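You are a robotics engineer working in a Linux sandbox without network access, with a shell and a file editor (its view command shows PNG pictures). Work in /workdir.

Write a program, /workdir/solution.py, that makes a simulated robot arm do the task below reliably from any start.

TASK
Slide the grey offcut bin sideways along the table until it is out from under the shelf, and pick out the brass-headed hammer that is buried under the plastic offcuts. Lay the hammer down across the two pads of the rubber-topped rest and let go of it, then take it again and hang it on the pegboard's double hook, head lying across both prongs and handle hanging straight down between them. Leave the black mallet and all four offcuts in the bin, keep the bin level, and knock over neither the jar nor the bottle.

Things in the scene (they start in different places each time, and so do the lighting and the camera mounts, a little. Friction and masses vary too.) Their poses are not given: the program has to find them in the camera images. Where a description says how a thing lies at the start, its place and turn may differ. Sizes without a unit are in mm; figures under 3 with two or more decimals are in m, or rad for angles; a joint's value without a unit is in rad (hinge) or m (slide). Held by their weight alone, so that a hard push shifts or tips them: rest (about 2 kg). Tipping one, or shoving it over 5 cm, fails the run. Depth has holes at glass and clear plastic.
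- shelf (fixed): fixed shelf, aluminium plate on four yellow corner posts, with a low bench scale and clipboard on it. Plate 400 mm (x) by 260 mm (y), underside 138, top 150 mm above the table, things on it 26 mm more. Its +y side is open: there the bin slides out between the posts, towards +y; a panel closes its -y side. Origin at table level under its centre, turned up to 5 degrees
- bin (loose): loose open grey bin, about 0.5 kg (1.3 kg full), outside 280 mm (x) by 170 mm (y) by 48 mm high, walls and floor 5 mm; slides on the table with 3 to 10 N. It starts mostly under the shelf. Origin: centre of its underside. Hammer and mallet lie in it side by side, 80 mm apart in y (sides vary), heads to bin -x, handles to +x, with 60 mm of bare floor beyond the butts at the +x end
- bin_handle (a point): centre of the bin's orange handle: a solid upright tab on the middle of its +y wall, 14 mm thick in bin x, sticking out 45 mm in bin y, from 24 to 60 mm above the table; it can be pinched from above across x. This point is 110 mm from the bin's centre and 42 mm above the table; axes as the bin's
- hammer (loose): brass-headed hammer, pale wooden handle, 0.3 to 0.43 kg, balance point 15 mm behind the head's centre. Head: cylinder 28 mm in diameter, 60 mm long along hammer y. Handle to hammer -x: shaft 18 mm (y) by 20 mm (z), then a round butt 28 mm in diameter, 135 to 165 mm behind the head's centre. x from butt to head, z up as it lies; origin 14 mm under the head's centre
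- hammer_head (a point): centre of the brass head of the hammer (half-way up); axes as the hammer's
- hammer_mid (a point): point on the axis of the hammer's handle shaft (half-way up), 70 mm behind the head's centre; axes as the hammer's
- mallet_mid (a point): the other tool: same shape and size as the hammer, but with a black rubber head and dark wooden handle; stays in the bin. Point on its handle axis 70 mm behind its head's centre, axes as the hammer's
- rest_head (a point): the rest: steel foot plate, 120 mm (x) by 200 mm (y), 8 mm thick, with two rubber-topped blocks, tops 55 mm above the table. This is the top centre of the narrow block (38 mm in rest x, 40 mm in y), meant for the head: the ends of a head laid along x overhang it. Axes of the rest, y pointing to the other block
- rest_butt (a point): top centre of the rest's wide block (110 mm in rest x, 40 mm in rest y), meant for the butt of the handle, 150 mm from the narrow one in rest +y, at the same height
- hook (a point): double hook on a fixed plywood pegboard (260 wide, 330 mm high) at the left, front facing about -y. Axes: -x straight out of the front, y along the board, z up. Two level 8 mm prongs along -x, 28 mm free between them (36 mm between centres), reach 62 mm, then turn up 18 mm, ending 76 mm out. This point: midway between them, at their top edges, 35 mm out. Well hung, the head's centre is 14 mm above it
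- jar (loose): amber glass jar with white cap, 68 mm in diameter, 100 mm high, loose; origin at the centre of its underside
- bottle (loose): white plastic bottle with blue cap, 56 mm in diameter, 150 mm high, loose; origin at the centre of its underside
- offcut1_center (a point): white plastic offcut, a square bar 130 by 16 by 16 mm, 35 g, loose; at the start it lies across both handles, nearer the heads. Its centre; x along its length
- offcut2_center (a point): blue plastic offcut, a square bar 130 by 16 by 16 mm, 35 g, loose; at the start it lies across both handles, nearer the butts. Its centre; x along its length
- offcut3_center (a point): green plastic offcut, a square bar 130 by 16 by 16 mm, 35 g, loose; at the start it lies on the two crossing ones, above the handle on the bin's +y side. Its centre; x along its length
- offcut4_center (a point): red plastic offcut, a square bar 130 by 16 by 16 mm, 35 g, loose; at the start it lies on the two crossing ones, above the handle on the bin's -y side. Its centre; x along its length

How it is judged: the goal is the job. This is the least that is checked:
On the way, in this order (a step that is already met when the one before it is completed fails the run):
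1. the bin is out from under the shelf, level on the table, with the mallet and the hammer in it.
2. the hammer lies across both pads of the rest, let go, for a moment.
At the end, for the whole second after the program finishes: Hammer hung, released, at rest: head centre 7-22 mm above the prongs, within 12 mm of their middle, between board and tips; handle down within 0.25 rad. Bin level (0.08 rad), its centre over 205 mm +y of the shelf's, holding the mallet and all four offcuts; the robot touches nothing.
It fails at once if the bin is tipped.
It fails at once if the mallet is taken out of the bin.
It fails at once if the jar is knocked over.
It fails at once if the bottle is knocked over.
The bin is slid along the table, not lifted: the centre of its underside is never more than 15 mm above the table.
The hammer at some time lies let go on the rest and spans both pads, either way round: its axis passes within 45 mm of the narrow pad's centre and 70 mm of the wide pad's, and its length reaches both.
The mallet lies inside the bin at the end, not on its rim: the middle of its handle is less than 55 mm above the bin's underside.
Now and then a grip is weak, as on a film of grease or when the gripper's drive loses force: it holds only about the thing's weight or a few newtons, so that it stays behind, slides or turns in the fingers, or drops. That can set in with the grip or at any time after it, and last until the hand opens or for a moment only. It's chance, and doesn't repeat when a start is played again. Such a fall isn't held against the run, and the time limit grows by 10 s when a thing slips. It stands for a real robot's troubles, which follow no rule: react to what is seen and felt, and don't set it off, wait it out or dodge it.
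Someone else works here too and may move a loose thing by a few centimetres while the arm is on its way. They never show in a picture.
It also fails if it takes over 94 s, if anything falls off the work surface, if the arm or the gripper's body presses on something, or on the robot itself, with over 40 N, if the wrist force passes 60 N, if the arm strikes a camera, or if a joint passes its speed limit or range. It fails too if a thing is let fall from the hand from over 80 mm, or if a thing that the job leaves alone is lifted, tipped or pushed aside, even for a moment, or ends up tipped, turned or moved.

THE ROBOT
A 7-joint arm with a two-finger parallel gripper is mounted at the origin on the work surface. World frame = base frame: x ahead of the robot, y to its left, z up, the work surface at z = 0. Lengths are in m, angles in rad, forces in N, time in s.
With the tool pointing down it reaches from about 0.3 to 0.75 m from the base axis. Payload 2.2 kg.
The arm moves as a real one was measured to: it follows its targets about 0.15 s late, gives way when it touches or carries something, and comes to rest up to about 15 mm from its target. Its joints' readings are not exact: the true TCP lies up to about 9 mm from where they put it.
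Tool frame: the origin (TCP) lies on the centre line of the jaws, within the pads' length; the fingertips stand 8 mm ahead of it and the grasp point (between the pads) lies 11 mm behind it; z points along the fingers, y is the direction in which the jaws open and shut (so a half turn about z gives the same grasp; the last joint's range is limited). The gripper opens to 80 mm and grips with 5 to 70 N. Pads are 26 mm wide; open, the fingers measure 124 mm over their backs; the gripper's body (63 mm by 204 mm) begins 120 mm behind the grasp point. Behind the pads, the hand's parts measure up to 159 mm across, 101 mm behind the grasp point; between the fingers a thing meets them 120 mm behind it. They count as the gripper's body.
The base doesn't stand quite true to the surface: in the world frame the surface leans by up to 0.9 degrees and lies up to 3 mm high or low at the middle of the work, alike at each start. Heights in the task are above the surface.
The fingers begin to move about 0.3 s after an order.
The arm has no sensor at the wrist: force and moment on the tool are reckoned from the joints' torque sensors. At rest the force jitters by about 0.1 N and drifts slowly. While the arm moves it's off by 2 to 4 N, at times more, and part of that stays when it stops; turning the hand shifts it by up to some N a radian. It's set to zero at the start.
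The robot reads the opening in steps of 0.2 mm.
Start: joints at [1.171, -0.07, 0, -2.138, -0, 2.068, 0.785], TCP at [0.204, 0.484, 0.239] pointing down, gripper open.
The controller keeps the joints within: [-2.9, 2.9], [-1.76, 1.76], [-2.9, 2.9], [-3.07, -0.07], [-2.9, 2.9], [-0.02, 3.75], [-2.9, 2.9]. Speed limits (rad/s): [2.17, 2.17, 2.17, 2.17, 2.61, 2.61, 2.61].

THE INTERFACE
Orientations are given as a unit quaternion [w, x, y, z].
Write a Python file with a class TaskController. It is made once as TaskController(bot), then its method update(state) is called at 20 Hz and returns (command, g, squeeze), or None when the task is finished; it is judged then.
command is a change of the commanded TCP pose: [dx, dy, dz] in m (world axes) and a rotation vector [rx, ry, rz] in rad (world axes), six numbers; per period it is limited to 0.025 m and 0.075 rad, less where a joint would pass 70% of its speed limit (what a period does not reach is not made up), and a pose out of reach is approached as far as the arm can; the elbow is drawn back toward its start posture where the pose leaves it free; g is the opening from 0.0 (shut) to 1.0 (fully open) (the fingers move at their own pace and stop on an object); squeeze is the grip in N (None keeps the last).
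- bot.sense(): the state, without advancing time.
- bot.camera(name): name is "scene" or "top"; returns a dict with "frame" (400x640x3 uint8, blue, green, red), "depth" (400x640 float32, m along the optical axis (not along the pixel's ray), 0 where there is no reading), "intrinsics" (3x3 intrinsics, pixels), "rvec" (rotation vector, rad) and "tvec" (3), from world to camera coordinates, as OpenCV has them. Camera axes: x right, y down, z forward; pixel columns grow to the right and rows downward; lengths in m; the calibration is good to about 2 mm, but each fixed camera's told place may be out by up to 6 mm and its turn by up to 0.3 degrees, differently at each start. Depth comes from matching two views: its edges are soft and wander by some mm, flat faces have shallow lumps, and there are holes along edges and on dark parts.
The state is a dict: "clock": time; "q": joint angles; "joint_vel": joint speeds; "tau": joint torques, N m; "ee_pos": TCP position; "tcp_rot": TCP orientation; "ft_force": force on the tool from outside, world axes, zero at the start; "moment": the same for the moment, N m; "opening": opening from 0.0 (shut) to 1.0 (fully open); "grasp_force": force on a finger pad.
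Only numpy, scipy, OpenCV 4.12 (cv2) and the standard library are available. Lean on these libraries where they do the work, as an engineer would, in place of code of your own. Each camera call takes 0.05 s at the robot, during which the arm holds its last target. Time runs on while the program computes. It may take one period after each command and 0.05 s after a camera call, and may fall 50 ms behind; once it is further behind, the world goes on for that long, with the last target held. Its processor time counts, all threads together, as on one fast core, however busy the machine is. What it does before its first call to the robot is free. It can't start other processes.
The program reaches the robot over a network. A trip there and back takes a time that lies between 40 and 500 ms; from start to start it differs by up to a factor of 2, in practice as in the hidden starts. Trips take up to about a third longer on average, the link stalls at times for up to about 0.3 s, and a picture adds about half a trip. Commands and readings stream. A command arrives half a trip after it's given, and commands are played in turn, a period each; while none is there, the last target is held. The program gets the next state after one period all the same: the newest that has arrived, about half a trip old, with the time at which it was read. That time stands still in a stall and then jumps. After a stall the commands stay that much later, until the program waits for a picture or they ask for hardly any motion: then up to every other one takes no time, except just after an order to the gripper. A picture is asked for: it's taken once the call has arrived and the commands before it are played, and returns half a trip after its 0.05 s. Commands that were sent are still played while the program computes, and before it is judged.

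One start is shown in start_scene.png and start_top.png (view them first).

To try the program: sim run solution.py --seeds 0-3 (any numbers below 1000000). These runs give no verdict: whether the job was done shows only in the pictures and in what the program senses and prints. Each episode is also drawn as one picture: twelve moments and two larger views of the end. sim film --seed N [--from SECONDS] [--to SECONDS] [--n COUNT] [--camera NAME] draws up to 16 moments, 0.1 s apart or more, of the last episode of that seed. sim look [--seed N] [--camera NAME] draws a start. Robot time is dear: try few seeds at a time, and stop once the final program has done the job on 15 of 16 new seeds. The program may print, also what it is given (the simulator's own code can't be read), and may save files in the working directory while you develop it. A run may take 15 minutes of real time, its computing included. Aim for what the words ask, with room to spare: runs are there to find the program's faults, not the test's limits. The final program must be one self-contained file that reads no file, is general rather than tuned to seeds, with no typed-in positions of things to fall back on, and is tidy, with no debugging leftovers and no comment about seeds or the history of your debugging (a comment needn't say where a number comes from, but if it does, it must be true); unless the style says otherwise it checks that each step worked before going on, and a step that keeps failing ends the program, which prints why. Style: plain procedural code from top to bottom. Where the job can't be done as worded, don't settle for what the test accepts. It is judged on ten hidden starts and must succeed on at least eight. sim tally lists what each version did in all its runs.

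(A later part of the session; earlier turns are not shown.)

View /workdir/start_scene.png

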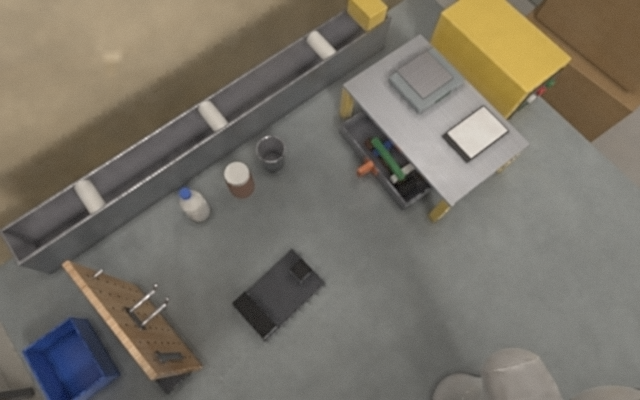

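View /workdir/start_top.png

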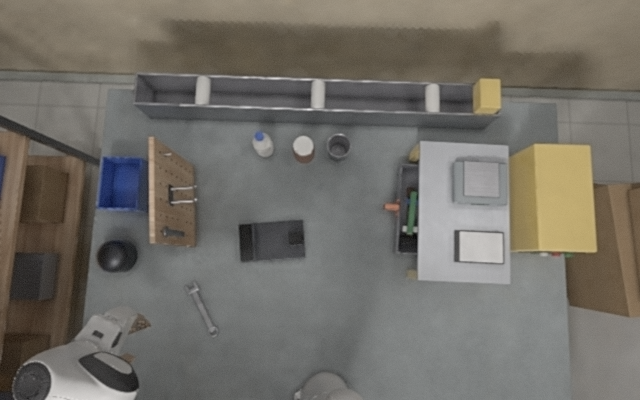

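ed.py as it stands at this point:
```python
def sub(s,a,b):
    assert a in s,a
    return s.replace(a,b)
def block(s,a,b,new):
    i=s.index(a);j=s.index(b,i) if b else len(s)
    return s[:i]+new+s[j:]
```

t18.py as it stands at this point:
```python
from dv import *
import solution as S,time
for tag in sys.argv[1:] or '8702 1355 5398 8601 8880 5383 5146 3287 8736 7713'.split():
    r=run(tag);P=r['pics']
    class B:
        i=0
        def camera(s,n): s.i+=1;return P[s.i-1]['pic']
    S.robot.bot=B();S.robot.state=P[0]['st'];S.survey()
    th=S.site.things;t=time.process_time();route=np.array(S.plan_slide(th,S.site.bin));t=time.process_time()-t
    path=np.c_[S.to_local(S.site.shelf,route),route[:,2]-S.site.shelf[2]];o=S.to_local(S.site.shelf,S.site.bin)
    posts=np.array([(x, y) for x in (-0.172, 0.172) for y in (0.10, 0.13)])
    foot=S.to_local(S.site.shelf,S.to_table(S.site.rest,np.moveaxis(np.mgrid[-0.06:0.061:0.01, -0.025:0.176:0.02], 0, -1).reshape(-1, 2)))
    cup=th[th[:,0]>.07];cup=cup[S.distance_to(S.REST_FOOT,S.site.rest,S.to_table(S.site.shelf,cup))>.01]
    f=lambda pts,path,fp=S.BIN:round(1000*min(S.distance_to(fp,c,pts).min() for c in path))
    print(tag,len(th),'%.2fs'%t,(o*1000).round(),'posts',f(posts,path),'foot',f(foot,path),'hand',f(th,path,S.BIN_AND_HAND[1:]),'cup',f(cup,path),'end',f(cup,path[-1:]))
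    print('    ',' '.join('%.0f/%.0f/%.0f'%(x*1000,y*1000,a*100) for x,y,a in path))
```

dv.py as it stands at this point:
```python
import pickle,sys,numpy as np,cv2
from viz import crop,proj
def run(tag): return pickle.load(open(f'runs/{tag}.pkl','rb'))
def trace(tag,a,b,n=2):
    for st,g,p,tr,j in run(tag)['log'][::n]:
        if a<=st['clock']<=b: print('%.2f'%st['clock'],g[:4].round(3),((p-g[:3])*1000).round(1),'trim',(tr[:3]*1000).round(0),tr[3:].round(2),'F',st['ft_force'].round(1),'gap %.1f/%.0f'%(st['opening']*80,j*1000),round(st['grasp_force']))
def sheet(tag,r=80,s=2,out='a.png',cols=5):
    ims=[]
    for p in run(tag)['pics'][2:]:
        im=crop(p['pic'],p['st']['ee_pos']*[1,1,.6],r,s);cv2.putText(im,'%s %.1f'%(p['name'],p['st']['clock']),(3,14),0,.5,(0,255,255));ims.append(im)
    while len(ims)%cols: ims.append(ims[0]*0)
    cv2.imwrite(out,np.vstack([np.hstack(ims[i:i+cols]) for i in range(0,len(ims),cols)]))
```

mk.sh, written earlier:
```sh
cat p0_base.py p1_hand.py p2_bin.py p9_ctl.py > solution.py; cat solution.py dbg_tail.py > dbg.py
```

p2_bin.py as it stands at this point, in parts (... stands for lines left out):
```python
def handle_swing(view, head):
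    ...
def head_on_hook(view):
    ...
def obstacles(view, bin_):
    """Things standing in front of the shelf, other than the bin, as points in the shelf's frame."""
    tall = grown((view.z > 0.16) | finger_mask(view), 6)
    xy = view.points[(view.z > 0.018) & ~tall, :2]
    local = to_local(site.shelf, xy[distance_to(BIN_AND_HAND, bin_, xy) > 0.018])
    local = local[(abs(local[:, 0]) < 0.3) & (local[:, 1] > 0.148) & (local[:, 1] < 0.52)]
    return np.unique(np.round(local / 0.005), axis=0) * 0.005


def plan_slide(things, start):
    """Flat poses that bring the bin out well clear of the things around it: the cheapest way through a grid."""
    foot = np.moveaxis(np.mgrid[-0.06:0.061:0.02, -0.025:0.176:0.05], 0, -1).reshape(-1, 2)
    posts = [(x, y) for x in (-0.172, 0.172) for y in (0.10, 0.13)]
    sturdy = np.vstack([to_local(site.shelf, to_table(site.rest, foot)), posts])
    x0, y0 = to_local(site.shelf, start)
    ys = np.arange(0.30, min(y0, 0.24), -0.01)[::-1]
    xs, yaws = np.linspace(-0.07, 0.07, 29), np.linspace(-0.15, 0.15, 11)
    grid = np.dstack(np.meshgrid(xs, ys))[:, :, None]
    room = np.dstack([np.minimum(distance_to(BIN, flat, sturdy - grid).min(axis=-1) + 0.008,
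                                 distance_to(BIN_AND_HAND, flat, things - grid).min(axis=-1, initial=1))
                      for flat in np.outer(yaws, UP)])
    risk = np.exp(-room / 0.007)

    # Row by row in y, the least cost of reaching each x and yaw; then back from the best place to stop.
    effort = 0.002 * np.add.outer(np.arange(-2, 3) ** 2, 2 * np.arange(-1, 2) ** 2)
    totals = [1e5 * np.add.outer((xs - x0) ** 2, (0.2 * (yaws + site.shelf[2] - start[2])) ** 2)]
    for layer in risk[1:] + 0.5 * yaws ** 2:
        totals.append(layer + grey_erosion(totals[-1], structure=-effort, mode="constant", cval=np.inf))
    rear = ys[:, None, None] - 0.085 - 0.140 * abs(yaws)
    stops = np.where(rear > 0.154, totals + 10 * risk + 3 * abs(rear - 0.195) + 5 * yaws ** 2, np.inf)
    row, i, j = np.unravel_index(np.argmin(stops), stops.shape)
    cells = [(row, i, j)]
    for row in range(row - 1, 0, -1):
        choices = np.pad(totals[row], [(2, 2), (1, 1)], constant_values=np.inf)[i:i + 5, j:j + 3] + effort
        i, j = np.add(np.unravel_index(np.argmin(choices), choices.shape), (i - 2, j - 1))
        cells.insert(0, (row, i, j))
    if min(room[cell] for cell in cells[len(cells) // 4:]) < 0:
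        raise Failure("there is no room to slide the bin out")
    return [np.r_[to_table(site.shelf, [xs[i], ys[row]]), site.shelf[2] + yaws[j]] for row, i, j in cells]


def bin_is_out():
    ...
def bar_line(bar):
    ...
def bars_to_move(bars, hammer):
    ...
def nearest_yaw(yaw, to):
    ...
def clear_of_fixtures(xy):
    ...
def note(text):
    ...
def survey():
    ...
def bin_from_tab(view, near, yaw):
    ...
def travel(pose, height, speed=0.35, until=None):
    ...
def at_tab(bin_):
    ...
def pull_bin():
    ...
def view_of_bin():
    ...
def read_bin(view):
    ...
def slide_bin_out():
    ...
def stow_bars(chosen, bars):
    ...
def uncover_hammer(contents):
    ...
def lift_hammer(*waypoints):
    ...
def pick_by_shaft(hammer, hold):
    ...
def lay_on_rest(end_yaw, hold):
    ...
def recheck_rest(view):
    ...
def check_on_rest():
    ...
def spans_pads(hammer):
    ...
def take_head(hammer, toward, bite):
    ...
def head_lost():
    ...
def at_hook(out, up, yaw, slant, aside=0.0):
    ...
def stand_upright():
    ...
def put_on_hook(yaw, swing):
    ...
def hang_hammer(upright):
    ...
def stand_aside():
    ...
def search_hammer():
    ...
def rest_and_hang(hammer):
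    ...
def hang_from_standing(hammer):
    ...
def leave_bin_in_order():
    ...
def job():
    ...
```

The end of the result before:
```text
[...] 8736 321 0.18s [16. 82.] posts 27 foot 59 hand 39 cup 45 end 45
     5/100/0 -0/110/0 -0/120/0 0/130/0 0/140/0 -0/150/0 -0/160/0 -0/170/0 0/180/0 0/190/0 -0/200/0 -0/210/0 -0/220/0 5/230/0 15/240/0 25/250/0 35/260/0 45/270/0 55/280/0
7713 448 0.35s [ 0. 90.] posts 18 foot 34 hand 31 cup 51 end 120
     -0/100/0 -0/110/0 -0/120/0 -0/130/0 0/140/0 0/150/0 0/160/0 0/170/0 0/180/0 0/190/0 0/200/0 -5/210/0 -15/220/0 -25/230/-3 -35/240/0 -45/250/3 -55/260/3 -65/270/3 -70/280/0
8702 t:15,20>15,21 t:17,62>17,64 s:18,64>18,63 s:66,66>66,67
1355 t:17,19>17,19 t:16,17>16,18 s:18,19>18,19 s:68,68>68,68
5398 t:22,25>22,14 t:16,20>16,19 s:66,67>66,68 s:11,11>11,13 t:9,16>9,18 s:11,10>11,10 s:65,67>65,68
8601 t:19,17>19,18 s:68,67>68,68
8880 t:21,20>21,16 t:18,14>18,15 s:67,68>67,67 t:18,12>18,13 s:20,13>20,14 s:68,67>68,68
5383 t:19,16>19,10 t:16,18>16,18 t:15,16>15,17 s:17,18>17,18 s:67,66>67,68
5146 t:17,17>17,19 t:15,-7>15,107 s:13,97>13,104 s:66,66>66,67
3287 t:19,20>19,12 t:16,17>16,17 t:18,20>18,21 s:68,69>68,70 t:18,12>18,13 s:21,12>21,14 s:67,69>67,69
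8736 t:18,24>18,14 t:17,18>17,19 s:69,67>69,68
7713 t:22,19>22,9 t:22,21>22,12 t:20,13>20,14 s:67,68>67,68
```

```bash
cd /workdir && cat > e21.py <<'E'
from ed import *
s=open('p2_bin.py').read()
s=sub(s,"rear > 0.154, totals + 10 * risk + 3 * abs(rear - 0.195)","rear > 0.164, totals + 10 * risk + 5 * abs(rear - 0.195)")
s=sub(s,"(abs(local[:, 0]) < 0.3) & (local[:, 1] > 0.148) & (local[:, 1] < 0.52)","(abs(local[:, 0]) < 0.26) & (local[:, 1] > 0.148) & (local[:, 1] < 0.47)")
open('p2_bin.py','w').write(s)
E
python e21.py; sh mk.sh; python t18.py | cut -c1-100 | grep posts; python t18.py | awk '/\//{print $NF}' | xargs; sim run dbg.py --seeds 1,7,4 2>&1 | grep -v "find_rest\|offcut moved"
```

```text
8702 325 0.27s [10. 89.] posts 13 foot 40 hand 36 cup 26 end 56
1355 386 0.32s [-9. 81.] posts 11 foot 55 hand 35 cup 19 end 60
5398 263 0.11s [ 6. 87.] posts 31 foot 66 hand 39 cup 35 end 35
-70/280/3 -70/270/0 -15/250/0
seed 1: ran (67.24 s, 1.0 s of it while the program computed)
  peaks (forces smoothed over 0.04 s; joint_speed as a share of its limit): {'wrist_N': 17.68, 'joint_speed': 0.73}
  printed:
          [find_hook] (array([0.4743, 0.4489, 1.6101]), np.float64(0.2265))
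          [sight_fingers] (True, array([-0.0103,  0.0161,  0.0155]))
          [find_bin] (array([ 0.4891, -0.0012,  0.0972]), array([-0.0676,  0.2729]))
          [find_bars] red(-12 -41 0.03 z56) green(-18 41 -0.10 z58) blue(20 -6 1.62 z39) white(-64 -4 1.58 z44)
          [find_hammer] None
      9.3 s  the bin is out
     23.2 s  lost the white offcut
          [find_bin] (array([0.4895, 0.0004, 0.0786]), array([-0.0671,  0.2745]))
          [find_bars] red(90 -5 1.59 z19) green(113 1 1.55 z21) blue(19 -1 1.64 z40) white(-58 -7 1.61 z41)
          [find_hammer] (array([0.3916, 0.0283, 3.2381]), 0.0162, 0.0168, array([0.078, 0.056, 0.1  , 0.034]))
          [find_bin] (array([ 0.4896, -0.0002,  0.0852]), array([-0.0669,  0.2738]))
          [find_bars] blue(109 -2 1.58 z34) white(85 -0 1.55 z36)
          [find_hammer] (array([0.3914, 0.0289, 3.2352]), 0.0151, 0.0152, array([0.034, 0.056, 0.078, 0.1  ]))
          [release] z 0.0689 hook-rel [-0.2446 -0.0595] -0.1576 F [-1.0506 -0.9837  5.8712]
          [sight_fingers] (True, array([-0.0062,  0.0149,  0.0065]))
          [find_hammer] (array([0.5403, 0.1694, 4.5928]), 0.0672, 0.0679, array([0.034, 0.056, 0.078, 0.1  ]))
     48.4 s  the hammer lies on the rest
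          [handle_swing] 0.0
          [sight_fingers] (True, array([-0.0057,  0.0131,  0.0065]))
          [release] z 0.2391 hook-rel [-0.0379 -0.0018] 0.0126 F [-4.7744  0.8746 -1.7455]
     62.3 s  the hammer hangs on the hook
          [find_bin] (array([ 0.4895, -0.0001,  0.0797]), array([-0.0671,  0.274 ]))
          [find_bars] blue(109 -1 1.58 z34) white(86 -1 1.56 z36)
          [find_hammer] None
     65.9 s  done
    tag 1355 end 65.8083
seed 7: ran (67.17 s, 1.1 s of it while the program computed)
  peaks (forces smoothed over 0.04 s; joint_speed as a share of its limit): {'wrist_N': 15.95, 'joint_speed': 0.74}
  printed:
          [find_hook] (array([0.4919, 0.4043, 1.509 ]), np.float64(0.2275))
          [sight_fingers] (True, array([-0.0052,  0.003 ,  0.0132]))
          [find_bin] (array([ 0.5489, -0.0572, -0.0195]), array([-0.0606,  0.2569]))
          [find_bars] red(-21 -40 -0.12 z57) green(-21 40 0.02 z58) blue(15 2 1.51 z44) white(-65 2 1.51 z42)
          [find_hammer] (array([ 0.4535, -0.0154,  3.0983]), 0.017, 0.0111, array([0.056, 0.078, 0.034, 0.1  ]))
      9.6 s  the bin is out
          [find_bin] (array([ 0.5469, -0.0554, -0.0311]), array([-0.0627,  0.2586]))
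          [find_bars] blue(120 -3 1.60 z36) white(92 3 1.61 z36)
          [find_hammer] (array([ 0.4553, -0.0137,  3.0867]), 0.0183, 0.0154, array([0.034, 0.056, 0.078, 0.1  ]))
          [release] z 0.0696 hook-rel [-0.235  -0.0035] -0.1579 F [-3.9027 -0.3601  8.4354]
          [sight_fingers] (True, array([-0.0047, -0.0009,  0.007 ]))
          [find_hammer] (array([0.4789, 0.1287, 4.6599]), 0.0664, 0.0686, array([0.034, 0.056, 0.078, 0.1  ]))
     47.7 s  the hammer lies on the rest
          [handle_swing] 0.0
          [sight_fingers] (True, array([-0.0038, -0.0003,  0.007 ]))
          [release] z 0.233 hook-rel [-0.0313 -0.0018] 0.0055 F [-2.4371 -3.3493 -2.1823]
     62.1 s  the hammer hangs on the hook
          [find_bin] (array([ 0.546 , -0.056 , -0.0245]), array([-0.0635,  0.2579]))
          [find_bars] blue(121 -3 1.59 z35) white(92 2 1.59 z35)
          [find_hammer] None
     65.7 s  done
    tag 3287 end 65.5917
seed 4: ran (63.67 s, 0.92 s of it while the program computed)
  peaks (forces smoothed over 0.04 s; joint_speed as a share of its limit): {'wrist_N': 25.16, 'joint_speed': 0.74}
  printed:
          [find_hook] (array([0.5409, 0.3717, 1.6336]), np.float64(0.2275))
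          [sight_fingers] (True, array([-0.0092,  0.0036,  0.0101]))
          [find_bin] (array([ 0.5399, -0.0462, -0.0884]), array([-0.0139,  0.2527]))
          [find_bars] red(-25 -42 0.12 z56) green(-23 39 -0.01 z58) blue(21 1 1.59 z36) white(-64 -9 1.60 z42)
          [find_hammer] None
     10.2 s  the bin is out
          [find_bin] (array([ 0.5394, -0.0471, -0.0912]), array([-0.0143,  0.2518]))
          [find_bars] red(78 2 1.56 z23) blue(96 5 1.59 z33) white(117 5 1.58 z33)
          [find_hammer] (array([0.4459, 0.0002, 3.0647]), 0.0176, 0.0173, array([0.034, 0.056, 0.078, 0.1  ]))
          [release] z 0.0689 hook-rel [-0.2205  0.0724] -0.1586 F [ 0.0959 -1.1092  4.7741]
          [sight_fingers] (True, array([-0.0078,  0.0076,  0.0055]))
          [find_hammer] (array([0.4794, 0.113 , 4.6945]), 0.0671, 0.0683, array([0.034, 0.056, 0.078, 0.1  ]))
     44.1 s  the hammer lies on the rest
          [handle_swing] 0.0
          [sight_fingers] (True, array([-0.0103,  0.0061,  0.0055]))
          [release] z 0.2368 hook-rel [-0.0307 -0.0029] 0.0093 F [2.9215 1.3372 3.0004]
     58.4 s  the hammer hangs on the hook
          [find_bin] (array([ 0.5386, -0.0467, -0.0836]), array([-0.0152,  0.2521]))
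          [find_bars] red(78 1 1.58 z21) blue(96 4 1.58 z34) white(117 3 1.57 z37)
          [find_hammer] None
     62.2 s  done
    tag 8880 end 62.0583
seed 1 drawn, picture: /workdir/pics/film_35_1.png
seed 4 drawn, picture: /workdir/pics/film_35_4.png
seed 7 drawn, picture: /workdir/pics/film_35_7.png
3 run
Traceback (most recent call last):
  File "/workdir/t18.py", line 15, in <module>
    print(tag,len(th),'%.2fs'%t,(o*1000).round(),'posts',f(posts,path),'foot',f(foot,path),'hand',f(th,path,S.BIN_AND_HAND[1:]),'cup',f(cup,path),'end',f(cup,path[-1:]))
                                                                                                  ~^^^^^^^^^^^^^^^^^^^^^^^^^^^^
  File "/workdir/t18.py", line 14, in <lambda>
    f=lambda pts,path,fp=S.BIN:round(1000*min(S.distance_to(fp,c,pts).min() for c in path))
                                          ~~~^^^^^^^^^^^^^^^^^^^^^^^^^^^^^^^^^^^^^^^^^^^^^
  File "/workdir/t18.py", line 14, in <genexpr>
    f=lambda pts,path,fp=S.BIN:round(1000*min(S.distance_to(fp,c,pts).min() for c in path))
                                              ~~~~~~~~~~~~~~~~~~~~~~~~~~~^^
ValueError: zero-size array to reduction operation minimum which has no identity
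Traceback (most recent call last):
  File "/workdir/t18.py", line 15, in <module>
    print(tag,len(th),'%.2fs'%t,(o*1000).round(),'posts',f(posts,path),'foot',f(foot,path),'hand',f(th,path,S.BIN_AND_HAND[1:]),'cup',f(cup,path),'end',f(cup,path[-1:]))
                                                                                                  ~^^^^^^^^^^^^^^^^^^^^^^^^^^^^
  File "/workdir/t18.py", line 14, in <lambda>
    f=lambda pts,path,fp=S.BIN:round(1000*min(S.distance_to(fp,c,pts).min() for c in path))
                                          ~~~^^^^^^^^^^^^^^^^^^^^^^^^^^^^^^^^^^^^^^^^^^^^^
  File "/workdir/t18.py", line 14, in <genexpr>
    f=lambda pts,path,fp=S.BIN:round(1000*min(S.distance_to(fp,c,pts).min() for c in path))
                                              ~~~~~~~~~~~~~~~~~~~~~~~~~~~^^
ValueError: zero-size array to reduction operation minimum which has no identity
```

```bash
cd /workdir && sim tally | tail -3; python -c "
from dv import *
trace('1355',55.5,62,3);print();trace('1355',20,24,3)
" | cut -c1-150
```

View /workdir/pics/film_35_1.png

```text
version 8, inj.py: 4 runs, on seeds 2,6-8; peak wrist force 16 N, highest fall 207 mm, largest shift of a thing to be left alone 0 mm
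version 9, dbg.py: 3 runs, on seeds 1,4,7; peak wrist force 25 N, highest fall 9 mm, largest shift of a thing to be left alone 0 mm
The program as it stands hasn't run.
55.50 [ 0.481  0.286  0.281 -1.532] [  3.  -37.6  -0.3] trim [-1. -2.  8.] [ 0.01 -0.01 -0.01] F [-3.1  0.9 -4.3] gap 54.1/0 70
55.65 [ 0.48   0.308  0.281 -1.532] [  2.3 -39.3   0.9] trim [-1. -2.  8.] [ 0.01 -0.01 -0.01] F [-3.2  1.3 -2.6] gap 54.1/0 70
55.80 [ 0.479  0.327  0.281 -1.532] [  0.1 -32.    1.6] trim [-1. -2.  8.] [ 0.01 -0.01 -0.01] F [-3.8  1.9 -3.2] gap 54.1/0 70
55.95 [ 0.479  0.333  0.281 -1.532] [ -2.  -16.5   2.5] trim [-1. -2.  7.] [ 0.   -0.01 -0.01] F [-3.1  3.1 -3.3] gap 54.1/0 70
56.10 [ 0.479  0.333  0.281 -1.532] [-3.  -3.5  3. ] trim [ 0. -2.  7.] [ 0.   -0.01 -0.01] F [-3.9  4.  -3. ] gap 54.1/0 70
56.25 [ 0.479  0.333  0.281 -1.532] [-2.  -1.9  2.9] trim [ 1. -2.  6.] [ 0.   -0.01 -0.01] F [-3.5  3.2 -3. ] gap 54.1/0 70
56.40 [ 0.479  0.333  0.281 -1.532] [-0.6 -4.   2. ] trim [ 1. -1.  5.] [-0.   -0.01 -0.  ] F [-3.8  2.2 -3.7] gap 54.1/0 70
56.55 [ 0.479  0.332  0.281 -1.532] [-0.8 -3.3 -0.2] trim [1. 0. 5.] [-0.   -0.01 -0.  ] F [-2.8  1.7 -4. ] gap 54.1/0 70
56.82 [ 0.479  0.339  0.281 -1.532] [-0.5 -9.  -0.6] trim [2. 1. 5.] [-0.   -0.01 -0.  ] F [-3.3  1.8 -4. ] gap 54.1/0 70
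56.97 [ 0.478  0.343  0.281 -1.532] [ -0.4 -10.6  -0.1] trim [2. 1. 5.] [-0.   -0.01 -0.  ] F [-3.9  1.4 -3.8] gap 54.1/0 70
57.12 [ 0.478  0.343  0.281 -1.532] [-1.1 -2.8  1. ] trim [2. 1. 5.] [-0.   -0.01  0.  ] F [-3.2  2.9 -4.4] gap 54.1/0 70
57.27 [ 0.478  0.344  0.281 -1.532] [-1.   0.   0.8] trim [3. 1. 5.] [-0.01 -0.01  0.  ] F [-3.6  3.1 -4. ] gap 54.1/0 70
57.42 [ 0.478  0.349  0.281 -1.532] [ 1.  -7.1  0.1] trim [3. 1. 4.] [-0.01 -0.01  0.  ] F [-3.   2.9 -2.8] gap 54.1/0 70
57.57 [ 0.478  0.358  0.281 -1.532] [  1.6 -14.6   0.2] trim [2. 1. 4.] [-0.01 -0.01  0.  ] F [-3.5  3.  -3.4] gap 54.1/0 70
57.72 [ 0.478  0.367  0.281 -1.532] [  0.4 -15.8   0.7] trim [2. 1. 4.] [-0.01 -0.    0.01] F [-2.8  1.8 -3.2] gap 54.1/0 70
57.87 [ 0.477  0.376  0.281 -1.532] [ -0.4 -15.1   0.4] trim [2. 1. 4.] [-0.01 -0.    0.01] F [-3.3  2.6 -3.5] gap 54.1/0 70
58.02 [ 0.477  0.385  0.281 -1.532] [ -0.1 -15.7  -0.1] trim [3. 1. 4.] [-0.01 -0.    0.01] F [-4.4  2.1 -3.4] gap 54.1/0 70
58.17 [ 0.476  0.394  0.281 -1.532] [  0.1 -16.5  -0.6] trim [3. 1. 4.] [-0.01 -0.    0.01] F [-2.4  1.6 -3.3] gap 54.1/0 70
58.32 [ 0.476  0.403  0.281 -1.532] [  0.2 -16.5  -0.6] trim [3. 1. 4.] [-0.01 -0.    0.  ] F [-3.   2.9 -4.3] gap 54.1/0 70
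58.47 [ 0.476  0.408  0.281 -1.532] [  0.1 -12.4  -0.4] trim [3. 1. 5.] [-0.01 -0.    0.  ] F [-4.5  1.5 -3.9] gap 54.1/0 70
58.62 [ 0.476  0.408  0.281 -1.532] [-0.1 -5.  -0.4] trim [3. 1. 5.] [-0.01 -0.    0.  ] F [-3.   2.3 -4.1] gap 54.1/0 70
58.77 [ 0.476  0.408  0.28  -1.532] [ 0.3 -1.7  0.7] trim [3. 1. 5.] [-0.01 -0.    0.  ] F [-2.5  1.8 -4.2] gap 54.1/0 70
58.92 [ 0.476  0.408  0.274 -1.532] [ 0.8 -1.7  6.5] trim [3. 2. 5.] [-0.01 -0.    0.  ] F [-2.7  1.4 -4.5] gap 54.1/0 70
59.07 [ 0.476  0.408  0.266 -1.532] [ 0.4 -1.4 11.8] trim [3. 2. 5.] [-0.01 -0.    0.  ] F [-4.   1.2 -3.5] gap 54.1/0 70
59.22 [ 0.476  0.408  0.259 -1.532] [ 0.3 -0.2 11.7] trim [3. 2. 5.] [-0.01 -0.    0.  ] F [-4.4  1.9 -3.4] gap 54.1/0 70
59.37 [ 0.476  0.408  0.251 -1.532] [0.9 0.7 9.7] trim [3. 2. 5.] [-0.01 -0.    0.  ] F [-3.4  2.5 -2.3] gap 54.1/0 70
59.52 [ 0.476  0.408  0.244 -1.532] [1.2 0.9 9.5] trim [2. 2. 5.] [-0.01 -0.    0.  ] F [-2.6  1.4 -3. ] gap 54.1/0 70
59.67 [ 0.476  0.408  0.236 -1.532] [ 0.9  0.7 10. ] trim [2. 2. 5.] [-0.01 -0.    0.  ] F [-3.2  3.  -3.4] gap 54.1/0 70
59.82 [ 0.476  0.408  0.229 -1.532] [ 0.5  0.5 10.7] trim [2. 2. 5.] [-0.01 -0.    0.  ] F [-4.7  0.7  1.7] gap 54.1/0 70
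59.97 [ 0.476  0.408  0.221 -1.532] [ 1.1  1.7 17.7] trim [2. 1. 5.] [-0.01 -0.    0.  ] F [-3.8  0.7  2.9] gap 54.1/0 70
60.12 [ 0.477  0.41   0.239 -1.532] [ 0.1  0.4 -0.4] trim [2. 1. 5.] [-0.01 -0.    0.  ] F [-5.8 -0.2  7.5] gap 54.1/0 70
60.27 [ 0.477  0.41   0.239 -1.532] [0.7 1.4 0.3] trim [2. 1. 5.] [-0.01 -0.    0.  ] F [-4.8  1.2 -1.4] gap 54.1/80 70
60.42 [ 0.477  0.41   0.239 -1.532] [0.8 2.2 0.2] trim [2. 1. 5.] [-0.01 -0.    0.  ] F [-4.5  0.8 -1.2] gap 54.1/80 70
60.57 [ 0.477  0.41   0.239 -1.532] [0.8 2.1 0.2] trim [2. 1. 5.] [-0.01 -0.    0.  ] F [-4.6  0.9 -1.5] gap 54.5/80 57
60.72 [ 0.477  0.41   0.239 -1.532] [1.1 2.4 0.7] trim [2. 1. 5.] [-0.01 -0.    0.  ] F [-4.4  1.   0.1] gap 65.6/80 0
60.87 [ 0.477  0.406  0.243 -1.532] [ 1.6  7.2 -2.4] trim [1. 0. 4.] [-0.01 -0.    0.  ] F [-4.6  1.8 -0.8] gap 78.3/80 0
61.02 [ 0.478  0.396  0.253 -1.532] [  0.8  16.9 -12.7] trim [ 1. -0.  4.] [-0.01 -0.    0.  ] F [-4.6  2.6 -0.2] gap 79.9/80 0
61.17 [ 0.478  0.385  0.264 -1.532] [ -0.   22.4 -22.4] trim [ 0. -1.  3.] [-0.01 -0.    0.  ] F [-4.1  3.3 -0.6] gap 79.9/80 0
61.32 [ 0.478  0.375  0.274 -1.532] [  1.8  22.3 -22. ] trim [-0. -1.  4.] [-0.01 -0.   -0.  ] F [-3.6  1.6  0.3] gap 79.9/80 0
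61.47 [ 0.479  0.364  0.285 -1.532] [  2.5  22.2 -19. ] trim [-1. -1.  3.] [-0.01 -0.   -0.  ] F [-4.5  2.2  0.5] gap 79.9/80 0
61.62 [ 0.479  0.354  0.295 -1.532] [  1.6  22.2 -19. ] trim [-2. -1.  3.] [-0.01  0.   -0.  ] F [-3.2  4.   0.2] gap 79.9/80 0
61.77 [ 0.48   0.344  0.305 -1.532] [  0.8  20.8 -19.3] trim [-2. -2.  3.] [-0.01  0.   -0.  ] F [-3.9  2.6 -0.3] gap 79.9/80 0
61.92 [ 0.48   0.339  0.31  -1.532] [  0.5  13.7 -13.2] trim [-2. -2.  3.] [-0.01  0.   -0.  ] F [-3.4  2.6  0.6] gap 79.9/80 0

20.06 [0.579 0.008 0.038 1.668] [-3.  -2.3  7.7] trim [ 4. -6. -1.] [-0.01 -0.    0.01] F [-0.4  1.9 -1.3] gap 13.7/0 25
20.21 [0.579 0.008 0.038 1.668] [-2.2 -3.8 -3.3] trim [ 4. -6. -1.] [-0.01 -0.    0.01] F [ 0.7  1.4 -0.7] gap 13.7/23 25
20.36 [0.579 0.008 0.038 1.668] [ 0.7 -3.8 -2.1] trim [ 4. -6. -1.] [-0.01 -0.    0.01] F [ 0.3  2.3 -1.3] gap 13.7/23 25
20.51 [0.579 0.008 0.038 1.668] [ 1.9 -3.7 -1.3] trim [ 4. -6. -1.] [-0.01 -0.    0.01] F [ 1.6  1.7 -1.2] gap 16.7/23 0
20.66 [0.577 0.007 0.057 1.668] [  4.   -3.5 -20.2] trim [ 3. -5. -0.] [-0.   -0.    0.01] F [ 1.6  0.9 -0.6] gap 22.7/40 0
20.81 [0.549 0.004 0.079 1.669] [ 31.   -0.3 -41.2] trim [ 3. -4. -0.] [-0.   -0.    0.01] F [ 1.7  0.7 -1.4] gap 23.1/40 0
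20.96 [ 0.501 -0.002  0.08   1.671] [ 76.1   5.1 -27.6] trim [ 2. -3. -0.] [-0.   -0.    0.01] F [ 3.5  2.  -1.2] gap 25.8/40 0
21.11 [ 0.453 -0.008  0.08   1.673] [99.8  8.9 -7.3] trim [ 2. -3. -0.] [-0.   -0.    0.01] F [3.4 1.9 1.4] gap 38.2/40 0
21.26 [ 0.428 -0.011  0.08   1.674] [67.4  6.4 -5.6] trim [ 2. -2.  0.] [ 0.   -0.01  0.01] F [ 1.3  3.2 -0.2] gap 40.0/40 0
21.41 [ 0.426 -0.011  0.079  1.674] [20.6  1.2 -5.7] trim [ 2. -2.  1.] [ 0.   -0.01  0.01] F [ 0.6  1.2 -0.4] gap 40.0/40 0
21.56 [ 0.426 -0.011  0.068  1.674] [ 1.6  0.1 10.1] trim [ 2. -2.  2.] [ 0.   -0.01  0.01] F [1.8 2.  0.5] gap 40.0/40 0
21.71 [ 0.426 -0.011  0.051  1.674] [ 1.2  0.  29.1] trim [ 2. -2.  2.] [ 0.   -0.01  0.  ] F [0.8 1.8 0.6] gap 40.0/40 0
21.86 [ 0.426 -0.011  0.041  1.674] [-0.6  0.4 27.6] trim [ 2. -2.  2.] [ 0.   -0.01  0.  ] F [0.4 2.2 1.6] gap 40.0/40 0
22.01 [ 0.426 -0.011  0.041  1.674] [-2.1  1.  10.9] trim [ 2. -2.  2.] [ 0.   -0.01  0.  ] F [ 2.2  1.9 -0.4] gap 40.0/0 0
22.16 [ 0.426 -0.011  0.041  1.674] [-2.   0.9  0.9] trim [ 2. -2.  2.] [ 0.   -0.01  0.  ] F [ 1.3  1.8 -0.5] gap 40.0/0 0
22.31 [ 0.426 -0.011  0.041  1.674] [-0.6  0.7  0.9] trim [ 2. -2.  2.] [ 0.   -0.01  0.  ] F [1.3 1.5 0.2] gap 40.0/0 0
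22.46 [ 0.426 -0.011  0.041  1.674] [0.3 0.6 1.4] trim [ 2. -2.  2.] [ 0.   -0.01  0.  ] F [1.  1.7 0.4] gap 33.2/0 0
22.61 [ 0.426 -0.011  0.041  1.674] [0.3 0.5 1.4] trim [ 2. -2.  2.] [ 0.   -0.01  0.  ] F [0.8 2.1 0.7] gap 18.7/0 0
22.76 [ 0.426 -0.011  0.043  1.674] [ 0.4  0.5 -1.1] trim [ 2. -2.  2.] [ 0.   -0.01  0.  ] F [1.  2.1 0.7] gap 13.7/0 25
22.91 [ 0.428 -0.011  0.064  1.674] [ -1.8   0.2 -21.5] trim [ 2. -3.  1.] [ 0.01 -0.01  0.  ] F [1.  2.5 0.8] gap 15.7/0 2
23.06 [ 0.449 -0.008  0.08   1.673] [-23.4  -2.8 -36. ] trim [ 2. -3.  1.] [ 0.01 -0.01  0.  ] F [-0.6  3.4 -1. ] gap 15.7/0 1
23.21 [ 0.438 -0.012  0.067  1.672] [ 0.   0.  -3.5] trim [ 2. -3.  1.] [ 0.01 -0.01  0.  ] F [ 1.3  1.3 -0.9] gap 5.6/0 0
23.36 [ 0.438 -0.012  0.099  1.672] [ 24.4   0.8 -11.6] trim [-3. -3. -4.] [ 0.01 -0.    0.  ] F [4.9 2.  4.4] gap 0.4/0 0
23.51 [ 0.438 -0.009  0.142  1.639] [  8.9  -4.2 -65.6] trim [-6. -3. -4.] [ 0.01 -0.    0.  ] F [ 0.4  1.6 -3. ] gap 0.4/0 0
23.66 [0.439 0.007 0.155 1.5  ] [  0.4 -21.6 -60.2] trim [-6. -2. -4.] [ 0.01 -0.    0.01] F [ 0.9  1.5 -3.8] gap 0.4/0 0
23.81 [0.441 0.026 0.155 1.333] [ -0.3 -35.  -12.5] trim [-7. -2. -4.] [ 0.01 -0.    0.01] F [ 1.9 -0.9  3.2] gap 0.4/0 0
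23.96 [0.443 0.045 0.155 1.166] [ -5.2 -31.4   4.7] trim [-6. -2. -5.] [ 0.01 -0.    0.01] F [1.1 1.1 1.6] gap 0.4/0 0
```

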